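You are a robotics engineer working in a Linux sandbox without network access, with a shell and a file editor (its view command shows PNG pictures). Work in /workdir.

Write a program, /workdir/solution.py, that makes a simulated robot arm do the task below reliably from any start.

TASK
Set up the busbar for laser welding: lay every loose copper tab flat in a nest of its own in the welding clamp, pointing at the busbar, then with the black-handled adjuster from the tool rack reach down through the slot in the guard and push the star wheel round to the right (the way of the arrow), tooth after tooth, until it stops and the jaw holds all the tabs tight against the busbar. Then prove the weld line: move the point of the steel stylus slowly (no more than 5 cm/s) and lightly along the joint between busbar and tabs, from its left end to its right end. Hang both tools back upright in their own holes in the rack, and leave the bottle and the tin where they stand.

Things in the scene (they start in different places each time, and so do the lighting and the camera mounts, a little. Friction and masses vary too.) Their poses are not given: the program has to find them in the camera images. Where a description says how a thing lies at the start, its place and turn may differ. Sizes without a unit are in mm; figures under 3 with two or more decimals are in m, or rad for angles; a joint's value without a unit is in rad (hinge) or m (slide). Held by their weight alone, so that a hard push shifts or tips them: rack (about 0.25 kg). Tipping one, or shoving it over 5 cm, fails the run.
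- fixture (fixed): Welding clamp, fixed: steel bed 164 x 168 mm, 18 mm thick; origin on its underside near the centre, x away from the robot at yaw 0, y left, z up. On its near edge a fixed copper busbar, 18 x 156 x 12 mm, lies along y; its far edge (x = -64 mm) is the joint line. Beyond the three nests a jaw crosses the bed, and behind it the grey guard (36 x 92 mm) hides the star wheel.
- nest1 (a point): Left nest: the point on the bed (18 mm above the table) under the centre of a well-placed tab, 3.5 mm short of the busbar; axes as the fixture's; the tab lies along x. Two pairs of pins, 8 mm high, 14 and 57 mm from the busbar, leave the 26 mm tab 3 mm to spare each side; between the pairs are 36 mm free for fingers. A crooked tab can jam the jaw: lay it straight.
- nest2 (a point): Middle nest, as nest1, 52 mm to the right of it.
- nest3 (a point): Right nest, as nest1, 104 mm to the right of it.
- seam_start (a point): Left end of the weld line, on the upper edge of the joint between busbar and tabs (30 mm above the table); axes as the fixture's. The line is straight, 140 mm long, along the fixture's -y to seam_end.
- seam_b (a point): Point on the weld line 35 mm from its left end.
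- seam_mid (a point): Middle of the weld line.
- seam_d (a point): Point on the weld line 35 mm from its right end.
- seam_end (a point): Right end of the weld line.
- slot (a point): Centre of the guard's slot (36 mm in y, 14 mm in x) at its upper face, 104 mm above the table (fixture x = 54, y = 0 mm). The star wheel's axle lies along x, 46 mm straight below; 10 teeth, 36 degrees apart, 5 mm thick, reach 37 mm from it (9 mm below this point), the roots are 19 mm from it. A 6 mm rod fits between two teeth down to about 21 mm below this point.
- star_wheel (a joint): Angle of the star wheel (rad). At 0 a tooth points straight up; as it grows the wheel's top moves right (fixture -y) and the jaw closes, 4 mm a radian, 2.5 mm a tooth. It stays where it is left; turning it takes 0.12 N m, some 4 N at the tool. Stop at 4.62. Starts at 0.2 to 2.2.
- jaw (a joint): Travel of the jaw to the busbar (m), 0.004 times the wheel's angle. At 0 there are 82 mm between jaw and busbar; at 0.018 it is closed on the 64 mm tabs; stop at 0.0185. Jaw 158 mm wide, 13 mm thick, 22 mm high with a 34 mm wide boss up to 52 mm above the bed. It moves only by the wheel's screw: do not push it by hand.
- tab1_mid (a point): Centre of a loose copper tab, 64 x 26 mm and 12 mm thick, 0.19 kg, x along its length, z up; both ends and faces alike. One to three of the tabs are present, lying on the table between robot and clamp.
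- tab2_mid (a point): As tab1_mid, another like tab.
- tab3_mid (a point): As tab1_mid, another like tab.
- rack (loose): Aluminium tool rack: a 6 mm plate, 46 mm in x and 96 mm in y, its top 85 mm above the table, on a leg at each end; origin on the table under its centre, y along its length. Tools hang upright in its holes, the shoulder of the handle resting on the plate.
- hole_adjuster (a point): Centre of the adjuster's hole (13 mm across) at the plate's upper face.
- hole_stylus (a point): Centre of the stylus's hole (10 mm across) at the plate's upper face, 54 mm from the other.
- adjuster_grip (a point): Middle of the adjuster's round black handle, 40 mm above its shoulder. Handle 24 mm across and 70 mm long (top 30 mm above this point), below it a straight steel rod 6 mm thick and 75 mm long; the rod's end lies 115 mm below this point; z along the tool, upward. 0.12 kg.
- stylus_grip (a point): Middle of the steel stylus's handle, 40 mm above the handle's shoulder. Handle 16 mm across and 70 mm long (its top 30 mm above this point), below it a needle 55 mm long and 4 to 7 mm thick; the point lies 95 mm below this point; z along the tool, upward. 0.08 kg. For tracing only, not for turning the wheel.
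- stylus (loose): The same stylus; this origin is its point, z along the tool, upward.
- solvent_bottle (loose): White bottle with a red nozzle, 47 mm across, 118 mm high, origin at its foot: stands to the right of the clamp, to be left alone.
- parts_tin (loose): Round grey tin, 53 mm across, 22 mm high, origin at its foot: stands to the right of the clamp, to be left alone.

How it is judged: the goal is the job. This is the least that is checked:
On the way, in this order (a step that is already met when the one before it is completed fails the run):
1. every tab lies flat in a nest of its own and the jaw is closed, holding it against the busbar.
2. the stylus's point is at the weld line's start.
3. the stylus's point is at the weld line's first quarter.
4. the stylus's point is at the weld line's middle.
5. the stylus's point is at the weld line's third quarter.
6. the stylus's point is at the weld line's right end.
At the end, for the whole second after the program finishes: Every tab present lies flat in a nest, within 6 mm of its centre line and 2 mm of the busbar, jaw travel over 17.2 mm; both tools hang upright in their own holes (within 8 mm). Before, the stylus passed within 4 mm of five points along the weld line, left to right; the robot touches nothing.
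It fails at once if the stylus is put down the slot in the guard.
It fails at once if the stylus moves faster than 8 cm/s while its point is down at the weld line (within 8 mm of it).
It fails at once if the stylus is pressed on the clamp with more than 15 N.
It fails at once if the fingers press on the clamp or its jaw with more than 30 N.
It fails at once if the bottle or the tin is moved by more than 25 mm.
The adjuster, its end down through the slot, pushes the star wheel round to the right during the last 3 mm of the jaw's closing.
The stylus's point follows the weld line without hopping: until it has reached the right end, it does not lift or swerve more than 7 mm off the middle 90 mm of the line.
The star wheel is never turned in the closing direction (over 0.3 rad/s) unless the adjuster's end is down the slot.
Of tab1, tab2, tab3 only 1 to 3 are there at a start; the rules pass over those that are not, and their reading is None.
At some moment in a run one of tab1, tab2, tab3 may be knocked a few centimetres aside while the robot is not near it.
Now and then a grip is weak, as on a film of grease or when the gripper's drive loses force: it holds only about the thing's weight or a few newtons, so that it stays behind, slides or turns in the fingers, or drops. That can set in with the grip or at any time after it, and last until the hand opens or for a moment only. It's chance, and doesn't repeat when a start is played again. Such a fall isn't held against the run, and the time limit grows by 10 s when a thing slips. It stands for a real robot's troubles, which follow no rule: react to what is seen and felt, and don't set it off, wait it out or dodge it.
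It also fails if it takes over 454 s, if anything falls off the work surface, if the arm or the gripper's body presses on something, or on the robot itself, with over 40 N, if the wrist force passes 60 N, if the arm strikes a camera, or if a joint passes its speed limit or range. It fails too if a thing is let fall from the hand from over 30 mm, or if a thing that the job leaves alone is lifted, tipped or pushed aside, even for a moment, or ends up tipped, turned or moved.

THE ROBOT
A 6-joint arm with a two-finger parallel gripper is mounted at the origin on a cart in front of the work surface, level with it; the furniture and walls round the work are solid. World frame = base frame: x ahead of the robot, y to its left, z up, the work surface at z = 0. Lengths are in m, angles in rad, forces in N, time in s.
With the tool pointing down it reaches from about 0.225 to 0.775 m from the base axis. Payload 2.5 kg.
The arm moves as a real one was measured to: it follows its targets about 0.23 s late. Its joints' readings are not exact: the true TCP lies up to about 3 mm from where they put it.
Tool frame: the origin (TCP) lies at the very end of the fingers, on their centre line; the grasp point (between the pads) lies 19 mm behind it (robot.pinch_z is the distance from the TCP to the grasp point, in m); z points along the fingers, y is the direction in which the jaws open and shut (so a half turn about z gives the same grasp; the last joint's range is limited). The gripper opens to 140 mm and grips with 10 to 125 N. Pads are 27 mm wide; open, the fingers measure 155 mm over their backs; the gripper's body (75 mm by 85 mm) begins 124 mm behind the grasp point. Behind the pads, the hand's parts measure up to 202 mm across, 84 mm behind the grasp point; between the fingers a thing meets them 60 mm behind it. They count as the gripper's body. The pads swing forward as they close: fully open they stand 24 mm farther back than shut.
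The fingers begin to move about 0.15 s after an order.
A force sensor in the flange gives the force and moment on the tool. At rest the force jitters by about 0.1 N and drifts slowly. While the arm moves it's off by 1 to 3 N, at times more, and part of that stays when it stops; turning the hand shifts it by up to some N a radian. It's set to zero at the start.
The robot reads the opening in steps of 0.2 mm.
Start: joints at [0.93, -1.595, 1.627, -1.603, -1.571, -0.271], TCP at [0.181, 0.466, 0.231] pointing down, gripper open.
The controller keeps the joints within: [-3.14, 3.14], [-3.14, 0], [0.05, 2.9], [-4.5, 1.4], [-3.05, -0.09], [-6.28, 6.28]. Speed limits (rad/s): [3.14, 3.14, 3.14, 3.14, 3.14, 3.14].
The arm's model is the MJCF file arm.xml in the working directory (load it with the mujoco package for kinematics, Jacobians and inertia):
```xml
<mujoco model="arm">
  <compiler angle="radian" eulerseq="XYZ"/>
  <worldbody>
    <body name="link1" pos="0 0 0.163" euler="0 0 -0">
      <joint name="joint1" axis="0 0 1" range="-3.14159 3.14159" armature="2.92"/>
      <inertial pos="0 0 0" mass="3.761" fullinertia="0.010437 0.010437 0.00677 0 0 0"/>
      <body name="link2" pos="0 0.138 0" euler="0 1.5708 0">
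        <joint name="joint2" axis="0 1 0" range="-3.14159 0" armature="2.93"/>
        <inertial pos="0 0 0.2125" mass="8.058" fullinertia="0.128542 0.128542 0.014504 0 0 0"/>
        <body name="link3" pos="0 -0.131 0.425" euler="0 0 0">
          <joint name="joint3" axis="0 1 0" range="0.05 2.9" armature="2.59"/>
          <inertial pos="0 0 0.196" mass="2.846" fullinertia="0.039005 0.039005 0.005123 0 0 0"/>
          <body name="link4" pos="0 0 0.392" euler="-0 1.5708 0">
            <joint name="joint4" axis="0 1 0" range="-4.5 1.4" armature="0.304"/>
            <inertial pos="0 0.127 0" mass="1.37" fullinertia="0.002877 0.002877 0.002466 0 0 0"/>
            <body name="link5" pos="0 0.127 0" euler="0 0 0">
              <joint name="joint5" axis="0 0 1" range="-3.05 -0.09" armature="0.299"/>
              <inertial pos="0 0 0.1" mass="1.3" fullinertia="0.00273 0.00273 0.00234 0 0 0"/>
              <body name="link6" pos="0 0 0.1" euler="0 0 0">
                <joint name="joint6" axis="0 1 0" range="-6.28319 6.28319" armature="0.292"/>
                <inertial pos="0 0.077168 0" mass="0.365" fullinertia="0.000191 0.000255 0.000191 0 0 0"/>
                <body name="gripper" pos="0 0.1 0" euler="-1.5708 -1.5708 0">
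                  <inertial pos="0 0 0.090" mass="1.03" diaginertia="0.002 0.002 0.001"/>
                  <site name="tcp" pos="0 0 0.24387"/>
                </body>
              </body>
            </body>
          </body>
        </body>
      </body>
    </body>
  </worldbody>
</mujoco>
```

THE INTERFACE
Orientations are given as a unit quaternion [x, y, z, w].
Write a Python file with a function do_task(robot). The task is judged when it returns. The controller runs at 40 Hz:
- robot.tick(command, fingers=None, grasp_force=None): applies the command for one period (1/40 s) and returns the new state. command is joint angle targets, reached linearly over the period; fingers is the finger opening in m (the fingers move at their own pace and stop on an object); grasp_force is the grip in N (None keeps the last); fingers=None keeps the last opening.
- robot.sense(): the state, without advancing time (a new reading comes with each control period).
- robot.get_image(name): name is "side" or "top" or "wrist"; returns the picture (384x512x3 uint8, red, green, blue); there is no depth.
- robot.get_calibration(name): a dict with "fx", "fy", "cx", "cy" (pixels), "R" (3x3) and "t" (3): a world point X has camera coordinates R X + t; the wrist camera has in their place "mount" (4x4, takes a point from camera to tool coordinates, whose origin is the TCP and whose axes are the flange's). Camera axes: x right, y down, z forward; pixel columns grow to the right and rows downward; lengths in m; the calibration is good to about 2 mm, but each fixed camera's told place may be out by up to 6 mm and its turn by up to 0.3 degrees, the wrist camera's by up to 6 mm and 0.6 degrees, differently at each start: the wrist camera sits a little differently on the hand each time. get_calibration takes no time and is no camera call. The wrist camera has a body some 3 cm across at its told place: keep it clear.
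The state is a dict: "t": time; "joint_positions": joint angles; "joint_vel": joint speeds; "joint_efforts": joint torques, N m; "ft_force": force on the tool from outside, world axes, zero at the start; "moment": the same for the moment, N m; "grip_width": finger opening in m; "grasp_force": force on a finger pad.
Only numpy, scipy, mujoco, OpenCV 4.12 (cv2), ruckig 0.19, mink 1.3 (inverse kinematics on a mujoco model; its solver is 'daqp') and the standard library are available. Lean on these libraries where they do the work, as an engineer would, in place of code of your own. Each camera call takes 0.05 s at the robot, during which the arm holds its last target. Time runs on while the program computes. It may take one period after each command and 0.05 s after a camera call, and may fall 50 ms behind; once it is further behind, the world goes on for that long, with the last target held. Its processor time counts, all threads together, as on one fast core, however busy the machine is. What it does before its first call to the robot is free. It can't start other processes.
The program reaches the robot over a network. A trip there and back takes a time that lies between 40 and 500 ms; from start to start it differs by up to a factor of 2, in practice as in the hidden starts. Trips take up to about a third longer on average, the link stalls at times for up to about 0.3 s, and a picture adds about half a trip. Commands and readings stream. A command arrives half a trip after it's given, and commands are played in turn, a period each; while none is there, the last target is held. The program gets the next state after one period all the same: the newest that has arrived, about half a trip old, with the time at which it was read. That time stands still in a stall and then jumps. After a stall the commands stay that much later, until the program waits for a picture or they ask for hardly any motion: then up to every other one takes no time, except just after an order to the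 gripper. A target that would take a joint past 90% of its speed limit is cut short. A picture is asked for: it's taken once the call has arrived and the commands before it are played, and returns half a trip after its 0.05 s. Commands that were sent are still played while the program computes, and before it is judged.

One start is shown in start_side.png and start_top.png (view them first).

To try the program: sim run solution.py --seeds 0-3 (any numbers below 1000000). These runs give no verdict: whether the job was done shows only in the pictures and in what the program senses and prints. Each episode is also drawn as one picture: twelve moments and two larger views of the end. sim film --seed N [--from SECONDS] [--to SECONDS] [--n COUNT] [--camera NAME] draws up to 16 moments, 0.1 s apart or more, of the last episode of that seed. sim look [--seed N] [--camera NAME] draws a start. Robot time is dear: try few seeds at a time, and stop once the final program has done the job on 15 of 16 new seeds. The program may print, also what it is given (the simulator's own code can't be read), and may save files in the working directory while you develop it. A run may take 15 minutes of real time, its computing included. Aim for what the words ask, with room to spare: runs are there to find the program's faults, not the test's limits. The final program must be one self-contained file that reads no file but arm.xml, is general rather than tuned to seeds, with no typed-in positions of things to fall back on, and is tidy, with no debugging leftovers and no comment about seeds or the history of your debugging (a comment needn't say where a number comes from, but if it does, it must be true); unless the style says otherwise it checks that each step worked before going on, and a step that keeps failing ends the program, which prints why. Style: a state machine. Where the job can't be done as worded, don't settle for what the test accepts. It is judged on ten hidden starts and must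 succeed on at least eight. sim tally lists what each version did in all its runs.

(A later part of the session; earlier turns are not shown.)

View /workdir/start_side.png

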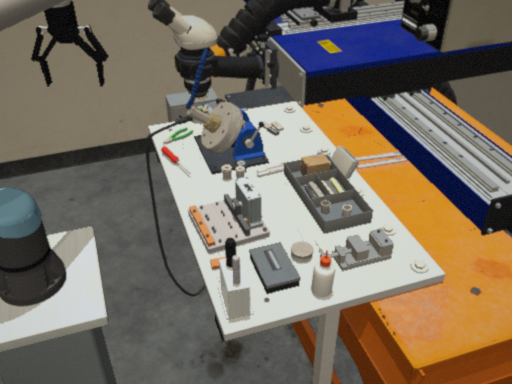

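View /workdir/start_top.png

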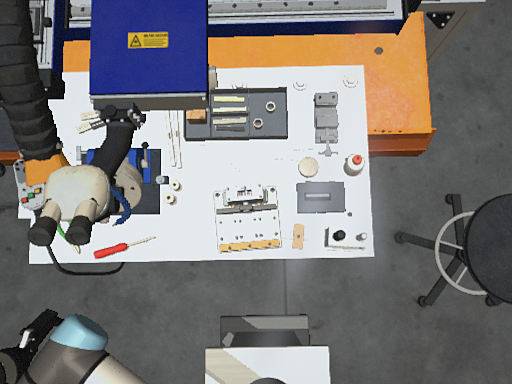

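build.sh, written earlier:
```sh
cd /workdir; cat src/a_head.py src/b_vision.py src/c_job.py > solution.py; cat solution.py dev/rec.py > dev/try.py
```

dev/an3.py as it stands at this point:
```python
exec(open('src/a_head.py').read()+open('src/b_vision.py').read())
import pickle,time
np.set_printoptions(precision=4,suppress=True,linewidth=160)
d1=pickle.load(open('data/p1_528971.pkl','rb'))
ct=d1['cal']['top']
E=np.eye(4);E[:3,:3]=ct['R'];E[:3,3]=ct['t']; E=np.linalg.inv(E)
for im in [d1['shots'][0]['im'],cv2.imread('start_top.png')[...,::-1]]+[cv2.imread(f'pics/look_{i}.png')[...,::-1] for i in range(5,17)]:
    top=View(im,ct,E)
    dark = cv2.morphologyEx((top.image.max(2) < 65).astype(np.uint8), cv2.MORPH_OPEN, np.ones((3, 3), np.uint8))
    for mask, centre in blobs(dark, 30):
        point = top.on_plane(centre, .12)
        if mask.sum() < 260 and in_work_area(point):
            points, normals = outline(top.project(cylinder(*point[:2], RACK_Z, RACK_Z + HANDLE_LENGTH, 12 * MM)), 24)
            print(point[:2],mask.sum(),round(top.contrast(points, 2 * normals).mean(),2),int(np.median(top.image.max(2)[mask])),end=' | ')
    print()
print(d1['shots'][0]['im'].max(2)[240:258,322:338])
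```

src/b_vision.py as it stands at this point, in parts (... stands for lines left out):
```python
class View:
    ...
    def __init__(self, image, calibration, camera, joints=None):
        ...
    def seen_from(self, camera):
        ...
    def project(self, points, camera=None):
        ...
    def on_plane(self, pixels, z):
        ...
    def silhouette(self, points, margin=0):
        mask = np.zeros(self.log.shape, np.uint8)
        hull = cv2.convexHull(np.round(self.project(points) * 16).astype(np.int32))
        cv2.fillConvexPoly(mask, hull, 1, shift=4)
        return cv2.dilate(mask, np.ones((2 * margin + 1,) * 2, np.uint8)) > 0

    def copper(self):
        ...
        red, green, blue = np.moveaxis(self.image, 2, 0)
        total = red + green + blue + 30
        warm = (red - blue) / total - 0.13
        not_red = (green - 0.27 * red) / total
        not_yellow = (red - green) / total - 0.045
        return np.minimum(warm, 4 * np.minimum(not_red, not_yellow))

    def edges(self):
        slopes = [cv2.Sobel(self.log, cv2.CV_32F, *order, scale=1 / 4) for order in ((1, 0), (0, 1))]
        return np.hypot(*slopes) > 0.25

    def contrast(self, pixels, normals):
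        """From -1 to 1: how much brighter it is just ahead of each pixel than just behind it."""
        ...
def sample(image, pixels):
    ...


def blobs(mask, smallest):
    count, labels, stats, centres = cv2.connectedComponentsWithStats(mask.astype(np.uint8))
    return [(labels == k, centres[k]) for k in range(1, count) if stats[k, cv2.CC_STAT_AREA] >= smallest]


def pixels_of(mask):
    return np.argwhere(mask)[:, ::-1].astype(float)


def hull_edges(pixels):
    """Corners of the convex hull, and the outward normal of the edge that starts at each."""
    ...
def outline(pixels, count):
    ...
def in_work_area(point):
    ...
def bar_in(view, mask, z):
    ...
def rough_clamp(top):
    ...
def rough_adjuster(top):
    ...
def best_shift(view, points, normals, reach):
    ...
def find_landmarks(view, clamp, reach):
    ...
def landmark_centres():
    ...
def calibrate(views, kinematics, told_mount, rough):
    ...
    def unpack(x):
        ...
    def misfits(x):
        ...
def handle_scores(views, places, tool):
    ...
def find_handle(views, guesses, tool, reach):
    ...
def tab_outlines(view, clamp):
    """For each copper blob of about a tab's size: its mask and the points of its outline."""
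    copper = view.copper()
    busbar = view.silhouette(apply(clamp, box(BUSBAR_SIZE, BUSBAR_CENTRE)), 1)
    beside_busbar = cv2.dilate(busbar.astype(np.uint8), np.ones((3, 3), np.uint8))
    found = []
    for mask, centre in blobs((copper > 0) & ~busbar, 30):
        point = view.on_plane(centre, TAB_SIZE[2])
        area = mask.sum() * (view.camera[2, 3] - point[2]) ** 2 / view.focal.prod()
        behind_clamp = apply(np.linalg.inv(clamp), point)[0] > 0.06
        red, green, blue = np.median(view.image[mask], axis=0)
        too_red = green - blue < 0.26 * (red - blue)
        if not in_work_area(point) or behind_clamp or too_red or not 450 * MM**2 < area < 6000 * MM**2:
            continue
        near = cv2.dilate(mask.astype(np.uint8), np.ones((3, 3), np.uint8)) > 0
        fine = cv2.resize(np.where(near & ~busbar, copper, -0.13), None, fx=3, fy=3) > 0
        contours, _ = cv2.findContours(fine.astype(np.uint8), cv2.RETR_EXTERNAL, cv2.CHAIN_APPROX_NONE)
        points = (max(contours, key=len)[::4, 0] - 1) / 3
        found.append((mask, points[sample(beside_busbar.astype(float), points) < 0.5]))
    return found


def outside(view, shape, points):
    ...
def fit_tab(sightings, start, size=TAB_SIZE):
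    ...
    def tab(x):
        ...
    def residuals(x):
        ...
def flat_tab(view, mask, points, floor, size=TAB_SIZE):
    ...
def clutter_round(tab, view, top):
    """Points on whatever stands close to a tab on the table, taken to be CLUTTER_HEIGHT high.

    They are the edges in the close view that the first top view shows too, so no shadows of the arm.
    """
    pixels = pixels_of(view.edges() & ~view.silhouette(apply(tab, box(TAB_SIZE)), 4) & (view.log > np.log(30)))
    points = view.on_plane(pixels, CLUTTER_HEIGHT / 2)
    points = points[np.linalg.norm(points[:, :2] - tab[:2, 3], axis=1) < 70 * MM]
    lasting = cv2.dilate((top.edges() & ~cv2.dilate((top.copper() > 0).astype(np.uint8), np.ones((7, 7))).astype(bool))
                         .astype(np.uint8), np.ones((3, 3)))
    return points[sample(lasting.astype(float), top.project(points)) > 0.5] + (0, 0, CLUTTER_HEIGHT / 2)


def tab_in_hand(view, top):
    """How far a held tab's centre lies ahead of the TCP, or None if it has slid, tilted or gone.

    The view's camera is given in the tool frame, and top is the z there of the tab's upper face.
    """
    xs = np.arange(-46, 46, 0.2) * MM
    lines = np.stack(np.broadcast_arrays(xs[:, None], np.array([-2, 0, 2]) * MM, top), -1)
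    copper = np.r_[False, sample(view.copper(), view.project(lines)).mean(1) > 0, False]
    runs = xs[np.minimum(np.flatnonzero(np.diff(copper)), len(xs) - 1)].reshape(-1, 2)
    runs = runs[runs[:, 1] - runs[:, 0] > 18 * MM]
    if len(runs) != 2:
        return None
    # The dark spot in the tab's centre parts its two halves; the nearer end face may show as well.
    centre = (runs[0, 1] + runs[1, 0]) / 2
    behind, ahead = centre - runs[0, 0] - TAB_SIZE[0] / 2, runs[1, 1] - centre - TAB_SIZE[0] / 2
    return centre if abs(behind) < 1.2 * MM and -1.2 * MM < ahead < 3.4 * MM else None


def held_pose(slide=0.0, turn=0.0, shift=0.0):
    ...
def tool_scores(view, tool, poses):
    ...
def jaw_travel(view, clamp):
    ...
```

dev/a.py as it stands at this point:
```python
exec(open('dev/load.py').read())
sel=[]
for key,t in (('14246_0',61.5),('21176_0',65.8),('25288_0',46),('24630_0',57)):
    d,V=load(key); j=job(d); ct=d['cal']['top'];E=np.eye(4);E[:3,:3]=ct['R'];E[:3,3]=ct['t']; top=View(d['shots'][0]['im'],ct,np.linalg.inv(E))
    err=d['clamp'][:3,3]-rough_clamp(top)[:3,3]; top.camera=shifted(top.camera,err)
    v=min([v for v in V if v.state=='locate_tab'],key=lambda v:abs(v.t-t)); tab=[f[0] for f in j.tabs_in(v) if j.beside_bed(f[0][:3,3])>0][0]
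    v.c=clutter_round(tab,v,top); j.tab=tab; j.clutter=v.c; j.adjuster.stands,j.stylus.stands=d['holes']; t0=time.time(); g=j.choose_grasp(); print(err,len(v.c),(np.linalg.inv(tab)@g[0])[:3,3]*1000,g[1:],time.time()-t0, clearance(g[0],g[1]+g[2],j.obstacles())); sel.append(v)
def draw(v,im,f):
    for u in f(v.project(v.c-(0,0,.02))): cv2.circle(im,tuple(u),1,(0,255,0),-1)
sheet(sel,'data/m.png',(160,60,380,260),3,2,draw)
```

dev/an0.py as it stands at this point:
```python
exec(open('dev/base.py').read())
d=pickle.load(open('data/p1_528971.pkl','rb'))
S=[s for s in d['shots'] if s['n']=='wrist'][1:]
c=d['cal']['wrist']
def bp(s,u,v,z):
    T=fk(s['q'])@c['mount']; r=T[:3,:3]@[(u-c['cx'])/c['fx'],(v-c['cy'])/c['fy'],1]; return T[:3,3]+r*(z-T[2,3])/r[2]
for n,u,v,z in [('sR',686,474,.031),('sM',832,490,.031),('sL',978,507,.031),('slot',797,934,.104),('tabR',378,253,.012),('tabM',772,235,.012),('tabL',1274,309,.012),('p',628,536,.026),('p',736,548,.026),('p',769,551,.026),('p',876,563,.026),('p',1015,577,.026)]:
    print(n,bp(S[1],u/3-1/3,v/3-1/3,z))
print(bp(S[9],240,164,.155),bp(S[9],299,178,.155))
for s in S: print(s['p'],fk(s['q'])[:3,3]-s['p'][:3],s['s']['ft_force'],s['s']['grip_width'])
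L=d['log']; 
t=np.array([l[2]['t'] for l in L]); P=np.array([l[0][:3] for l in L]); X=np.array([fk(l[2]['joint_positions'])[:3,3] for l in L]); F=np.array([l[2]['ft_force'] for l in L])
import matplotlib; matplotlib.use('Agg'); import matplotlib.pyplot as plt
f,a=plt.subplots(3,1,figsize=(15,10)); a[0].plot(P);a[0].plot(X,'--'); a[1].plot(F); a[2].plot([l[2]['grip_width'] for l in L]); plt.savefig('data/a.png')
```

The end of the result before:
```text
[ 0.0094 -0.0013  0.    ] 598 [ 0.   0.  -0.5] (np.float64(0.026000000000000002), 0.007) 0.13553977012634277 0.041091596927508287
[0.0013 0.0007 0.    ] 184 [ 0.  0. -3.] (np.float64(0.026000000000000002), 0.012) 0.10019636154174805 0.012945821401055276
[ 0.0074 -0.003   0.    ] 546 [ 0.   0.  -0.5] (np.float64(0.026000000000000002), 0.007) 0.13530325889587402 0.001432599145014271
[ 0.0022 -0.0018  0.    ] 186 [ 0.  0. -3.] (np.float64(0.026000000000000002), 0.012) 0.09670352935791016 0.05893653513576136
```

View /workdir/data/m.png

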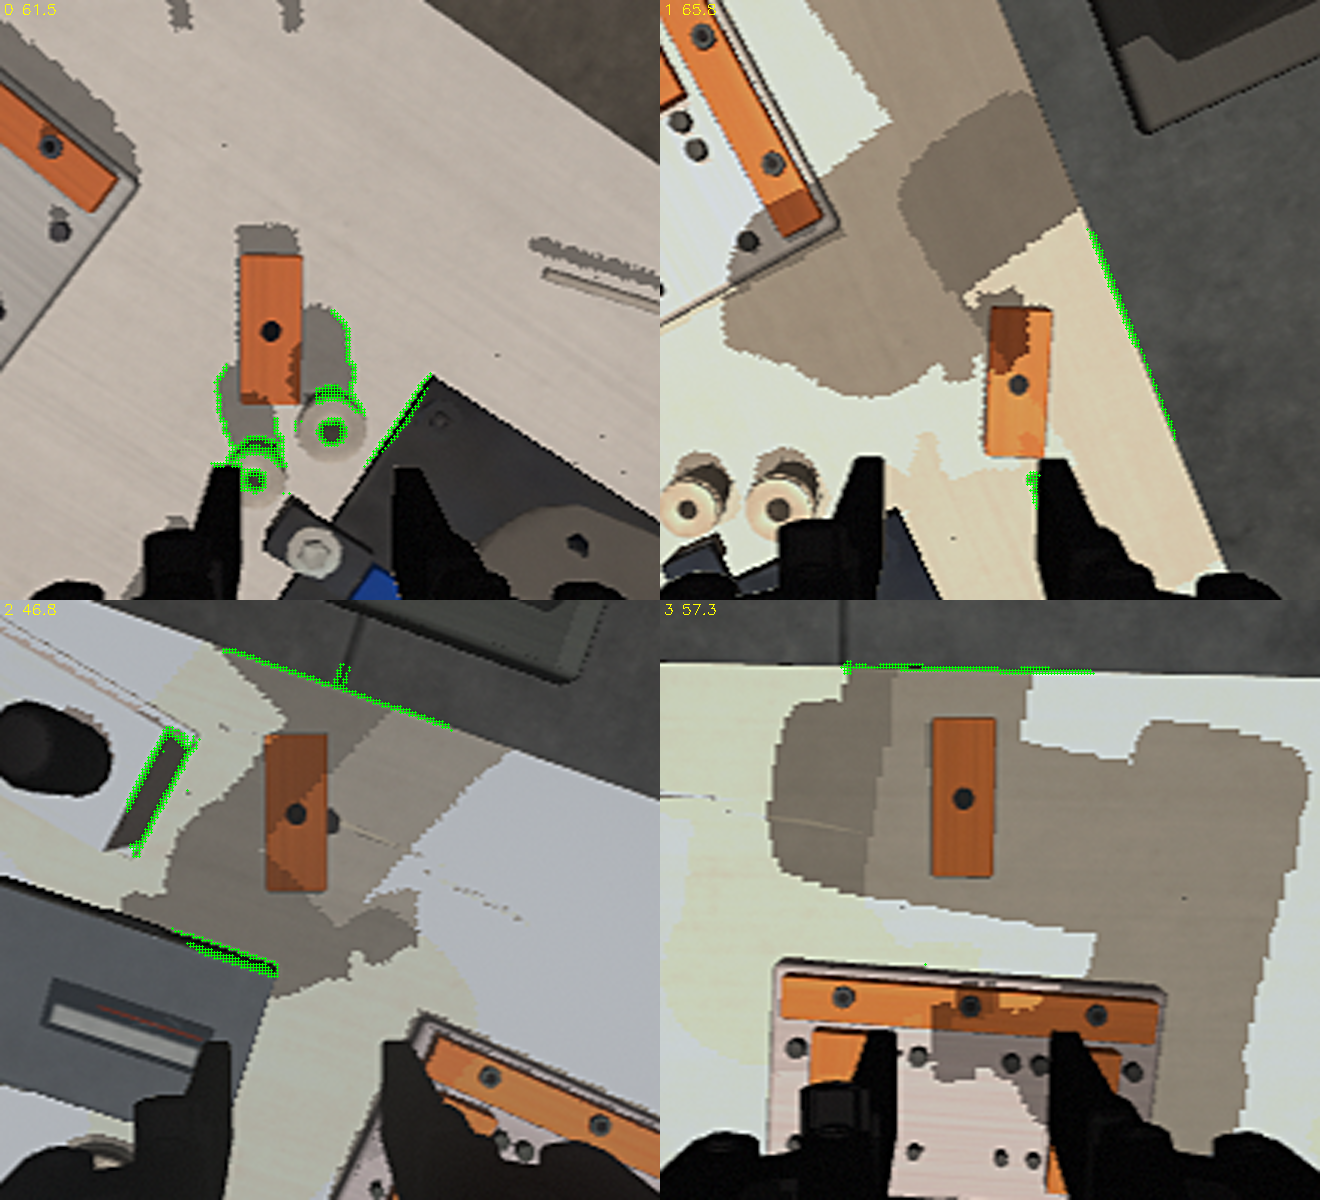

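```bash
cd /workdir; python3 - <<'E'
s=open('src/b_vision.py').read()
s=s.replace("def edges(self):","def edges(self, step):").replace("np.hypot(*slopes) > 0.25","np.hypot(*slopes) > step")
a=s.index("    pixels = pixels_of(view.edges()"); b=s.index("def tab_in_hand(")
s=s[:a]+'''    pixels = pixels_of(view.edges(0.6) & ~view.silhouette(apply(tab, box(TAB_SIZE)), 3))
    points = view.on_plane(pixels, CLUTTER_HEIGHT / 2)
    points = points[np.linalg.norm(points[:, :2] - tab[:2, 3], axis=1) < 70 * MM]
    lasting = grown(top.edges(0.25) & ~grown(top.copper() > 0, 3), 1)
    return points[sample(lasting.astype(float), top.project(points)) > 0.5] + (0, 0, CLUTTER_HEIGHT / 2)


'''+s[b:]
s=s.replace("def pixels_of(","""def grown(mask, margin):
    return cv2.dilate(mask.astype(np.uint8), np.ones((2 * margin + 1,) * 2, np.uint8)) > 0


def pixels_of(""")
s=s.replace("return cv2.dilate(mask, np.ones((2 * margin + 1,) * 2, np.uint8)) > 0","return grown(mask, margin)")
s=s.replace("cv2.dilate(busbar.astype(np.uint8), np.ones((3, 3), np.uint8))","grown(busbar, 1)").replace("cv2.dilate(mask.astype(np.uint8), np.ones((3, 3), np.uint8)) > 0","grown(mask, 1)")
open('src/b_vision.py','w').write(s)
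E
sh dev/build.sh; time sim run dev/try.py --seeds 8,3,7,12
```

```text
seed 8: ran (247.73 s, 1.22 s of it while the program computed)
  peaks (forces smoothed over 0.04 s; joint_speed as a share of its limit): {'wrist_N': 14.13, 'joint_speed': 0.49}
  printed:
    KEY 21176_1
       0.0 s  survey: 3 tabs
      14.3 s  calibrate: clamp at [0.5608 0.0762], yaw 0.054, jaw travel 7.0 mm
      37.2 s  check_nests: 1 of 3 tabs seated
      43.4 s  find_rack: adjuster [ 0.4403 -0.1778] (0.99), stylus [ 0.4353 -0.2316] (0.85)
      53.2 s  tab_dropped: the tab has slipped out of the fingers
      57.4 s  check_nests: 1 of 3 tabs seated
      76.9 s  check_nests: 2 of 3 tabs seated
      96.5 s  check_nests: 3 of 3 tabs seated
     114.7 s  check_jaw: jaw travel 6.7 mm, 3 tabs seated
     126.1 s  check_jaw: jaw travel 7.6 mm, 3 tabs seated
     135.2 s  check_jaw: jaw travel 10.0 mm, 3 tabs seated
     144.4 s  check_jaw: jaw travel 12.5 mm, 3 tabs seated
     153.7 s  check_jaw: jaw travel 15.1 mm, 3 tabs seated
     166.5 s  check_jaw: jaw travel 17.7 mm, 3 tabs seated
     174.7 s  check_jaw: jaw travel 18.3 mm, 3 tabs seated
     189.9 s  let_go_of_tool: adjuster [ 0.4 -0.2] 0.99
     189.9 s  let_go_of_tool: stylus [ 0.2 -0.2] 0.86
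     213.3 s  find_seam: touch at -0.00
     225.8 s  trace_seam: traced with 0.5 to 3.3 N, mean 1.8 N
     242.7 s  let_go_of_tool: adjuster [ 0.4 -0.2] 0.99
     242.7 s  let_go_of_tool: stylus [0.  0.2] 0.88
     246.0 s  final_check: done: jaw travel 18.3 mm, tabs [-0.2 -1.  -0.2] mm from the busbar
    wall 368 cpu 13
seed 3: ran (193.69 s, 0.92 s of it while the program computed)
  peaks (forces smoothed over 0.04 s; joint_speed as a share of its limit): {'wrist_N': 15.54, 'joint_speed': 0.49}
  printed:
    KEY 23970_0
       0.0 s  survey: 1 tabs
      13.3 s  calibrate: clamp at [0.4884 0.0302], yaw 0.013, jaw travel 6.7 mm
      32.4 s  check_nests: 1 of 1 tabs seated
      37.8 s  find_rack: adjuster [ 0.43   -0.2009] (0.97), stylus [ 0.4184 -0.2535] (0.53)
      54.0 s  check_jaw: jaw travel 6.9 mm, 1 tabs seated
      57.0 s  stroke: the adjuster came down on a tooth
      60.0 s  stroke: the adjuster came down on a tooth
      71.8 s  check_jaw: jaw travel 7.2 mm, 1 tabs seated
      71.8 s  check_jaw: the jaw did not move
      84.2 s  check_jaw: jaw travel 9.7 mm, 1 tabs seated
      93.4 s  check_jaw: jaw travel 12.5 mm, 1 tabs seated
     102.4 s  check_jaw: jaw travel 15.0 mm, 1 tabs seated
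     115.2 s  check_jaw: jaw travel 17.4 mm, 1 tabs seated
     123.4 s  check_jaw: jaw travel 18.4 mm, 1 tabs seated
     137.9 s  let_go_of_tool: adjuster [0. 0.] 0.99
     137.9 s  let_go_of_tool: stylus [0.2 0. ] 0.47
     160.3 s  find_seam: touch at -0.10
     172.8 s  trace_seam: traced with 0.3 to 2.9 N, mean 1.7 N
     188.8 s  let_go_of_tool: adjuster [0. 0.] 0.99
     188.8 s  let_go_of_tool: stylus [-0.2  0.2] 0.46
     191.9 s  final_check: done: jaw travel 18.4 mm, tabs [-0.4] mm from the busbar
    wall 279 cpu 9
seed 7: ran (252.53 s, 1.29 s of it while the program computed)
  peaks (forces smoothed over 0.04 s; joint_speed as a share of its limit): {'wrist_N': 28.8, 'joint_speed': 0.53}
  printed:
    KEY 589_0
       0.0 s  survey: 3 tabs
      14.8 s  calibrate: clamp at [0.58   0.0818], yaw -0.071, jaw travel 1.0 mm
      36.2 s  check_nests: 1 of 3 tabs seated
      39.5 s  locate_tab: a tab is not where it was
      59.2 s  check_nests: 2 of 3 tabs seated
      79.1 s  check_nests: 3 of 3 tabs seated
      85.4 s  find_rack: adjuster [ 0.4207 -0.1606] (0.99), stylus [ 0.4306 -0.2135] (0.88)
     102.7 s  check_jaw: jaw travel 1.0 mm, 3 tabs seated
     114.7 s  check_jaw: jaw travel 2.2 mm, 3 tabs seated
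     123.9 s  check_jaw: jaw travel 4.7 mm, 3 tabs seated
     133.3 s  check_jaw: jaw travel 7.1 mm, 3 tabs seated
     142.5 s  check_jaw: jaw travel 9.6 mm, 3 tabs seated
     151.8 s  check_jaw: jaw travel 12.1 mm, 3 tabs seated
     161.1 s  check_jaw: jaw travel 14.5 mm, 3 tabs seated
     170.5 s  check_jaw: jaw travel 17.0 mm, 3 tabs seated
     179.0 s  check_jaw: jaw travel 18.2 mm, 3 tabs seated
     194.4 s  let_go_of_tool: adjuster [-0.2  0.2] 0.99
     194.4 s  let_go_of_tool: stylus [0. 0.] 0.83
     217.9 s  find_seam: touch at 0.09
     230.6 s  trace_seam: traced with -0.1 to 3.1 N, mean 1.7 N
     247.5 s  let_go_of_tool: adjuster [-0.2  0.2] 0.99
     247.5 s  let_go_of_tool: stylus [-0.2  0.2] 0.85
     250.8 s  final_check: done: jaw travel 18.1 mm, tabs [-0.5 -1.1  0. ] mm from the busbar
    wall 373 cpu 13
seed 12: ran (239.92 s, 1.22 s of it while the program computed)
  peaks (forces smoothed over 0.04 s; joint_speed as a share of its limit): {'wrist_N': 18.87, 'joint_speed': 0.6}
  printed:
    KEY 1588_0
       0.0 s  survey: 3 tabs
      14.8 s  calibrate: clamp at [0.5814 0.0965], yaw -0.085, jaw travel 8.7 mm
      22.5 s  find_rack: adjuster [ 0.4328 -0.1864] (0.99), stylus [ 0.42   -0.2386] (0.88)
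      33.7 s  tab_dropped: the tab has slipped out of the fingers
      38.3 s  check_nests: 0 of 3 tabs seated
      59.4 s  check_nests: 1 of 3 tabs seated
      80.0 s  check_nests: 2 of 3 tabs seated
      99.0 s  check_nests: 3 of 3 tabs seated
     117.5 s  check_jaw: jaw travel 8.5 mm, 3 tabs seated
     129.6 s  check_jaw: jaw travel 9.7 mm, 3 tabs seated
     138.9 s  check_jaw: jaw travel 12.2 mm, 3 tabs seated
     148.1 s  check_jaw: jaw travel 14.6 mm, 3 tabs seated
     157.4 s  check_jaw: jaw travel 17.3 mm, 3 tabs seated
     165.8 s  check_jaw: jaw travel 18.1 mm, 3 tabs seated
     181.5 s  let_go_of_tool: adjuster [0.2 0.2] 0.99
     181.5 s  let_go_of_tool: stylus [ 0.  -0.2] 0.86
     205.0 s  find_seam: touch at 0.07
     217.5 s  trace_seam: traced with 0.1 to 3.5 N, mean 1.7 N
     234.7 s  let_go_of_tool: adjuster [0.2 0.2] 0.99
     234.7 s  let_go_of_tool: stylus [0.  0.2] 0.87
     238.3 s  final_check: done: jaw travel 18.1 mm, tabs [-0.  -1.2 -0.7] mm from the busbar
    wall 367 cpu 13
seed 3 drawn, picture: /workdir/pics/film_18_3.png
seed 7 drawn, picture: /workdir/pics/film_18_7.png
seed 8 drawn, picture: /workdir/pics/film_18_8.png
seed 12 drawn, picture: /workdir/pics/film_18_12.png
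4 run

real	6m36.575s
user	0m0.039s
sys	0m0.008s
```

```bash
cd /workdir; cat > dev/a.py <<'E'
exec(open('dev/load.py').read())
d,V=load('21176_1'); traces(d,46,55,'data/a.png')
d,V=load('1588_0'); traces(d,26,36,'data/b.png')
a,b=cv2.imread('data/a.png'),cv2.imread('data/b.png'); cv2.imwrite('data/a.png',cv2.resize(np.hstack([a,b]),None,fx=.65,fy=.8,interpolation=cv2.INTER_AREA))
for key in ('589_0','1588_0','21176_1','23970_0'):
    d,V=load(key); F=np.array([l[1]['ft_force'] for l in d['log']]); t=np.array([l[1]['t'] for l in d['log']]); n=np.linalg.norm(F,axis=1)
    last=-9
    for i in np.flatnonzero(n>12):
        if t[i]-last>2: k=i+n[i:i+40].argmax(); print(key,t[k],F[k],K.forward(d['log'][k][1]['joint_positions'])[:3,3],d['log'][k][1]['grip_width'])
        last=t[i]
traces(d,52,72,'data/b.png')
S=Tool("stylus", 8 * MM, 55 * MM, 1 * MM, 4 * MM)
sh=np.arange(-3,3.1,.25); sel=[]
for key in ('589_0','1588_0','21176_1','23970_0'):
  d,V=load(key)
  vs=[v for v in V if 0.012<v.st['grip_width']<0.018]; sel+=vs
  for v in vs:
    v.m=d['mount']
    sc=tool_scores(v.seen_from(d['mount']),S,np.array([held_pose(0,0,x*MM) for x in sh])); i=np.abs(sc).argmax(0)
    print(round(v.t),sh[i],sc[i,[0,1,2]].round(2))
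def draw(v,im,f):
    T=held_pose()
    for sh_ in (S.handle(),cylinder(0,0,-S.shank,0,S.tip_radius)):
        for u in f(outline(v.project(apply(T,sh_),v.m),30)[0]): cv2.circle(im,tuple(u),1,(0,255,0),-1)
sheet(sel,'data/m.png',(244,185,288,290),5,8,draw)
E
python3 dev/a.py
```

View /workdir/data/a.png

View /workdir/data/b.png

View /workdir/data/m.png

```text
589_0 24.1167 [-7.162  -1.7955 16.0295] [0.4204 0.2367 0.003 ] 0.024888
589_0 55.225 [-8.7769  1.0133 27.8768] [0.552  0.0315 0.024 ] 0.024888
589_0 176.9583 [-2.2955 15.1767  2.098 ] [0.6336 0.0766 0.1691] 0.023424
1588_0 87.675 [-1.0065 -2.9267 15.5484] [0.5008 0.2305 0.003 ] 0.024888
1588_0 95.1583 [-3.0321 -1.0266 19.3846] [0.561  0.1506 0.0234] 0.024888
1588_0 163.775 [ 2.1033 14.0481  0.5444] [0.6349 0.0907 0.1691] 0.023424
21176_1 172.6917 [ 5.5128 17.3737  1.528 ] [0.6147 0.0787 0.1691] 0.023424
23970_0 57.0583 [-4.0826  0.6157 14.8115] [0.5428 0.0431 0.1769] 0.023424
23970_0 60.1917 [-5.0383  0.0638 15.3717] [0.5427 0.0359 0.1775] 0.023424
23970_0 121.4917 [-2.3042 12.6497  0.9371] [0.5424 0.0292 0.1689] 0.023424
203 [ 0.25 -0.25 -0.5 ] [0.74 0.37 0.68]
209 [ 1.5  -0.25  1.75] [ 0.36  0.34 -0.83]
233 [2.5  0.25 1.5 ] [ 0.37 -0.61 -0.89]
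238 [ 0.25 -0.25 -0.5 ] [0.74 0.38 0.66]
190 [ 0.5   0.25 -1.5 ] [ 0.66 -0.61  0.98]
196 [ 1.    0.25 -0.75] [ 0.52 -0.41  0.81]
219 [ 3.    0.   -0.75] [ 0.38 -0.95  0.83]
225 [ 0.5   0.25 -1.5 ] [ 0.66 -0.6   0.98]
199 [ 0.5  -1.25 -0.75] [0.59 0.57 0.85]
205 [1.75 1.25 2.75] [ 0.23  0.13 -0.71]
228 [3.   0.25 1.  ] [ 0.26 -0.64 -0.6 ]
233 [ 0.5  -1.25 -0.75] [0.59 0.57 0.85]
146 [ 0.5  0.  -1. ] [0.26 0.44 0.51]
152 [ 1.5 -0.5  2. ] [ 0.15  0.34 -0.36]
175 [3.   0.25 1.  ] [ 0.26 -0.46 -0.39]
180 [ 0.5  0.  -1. ] [0.26 0.44 0.52]
```

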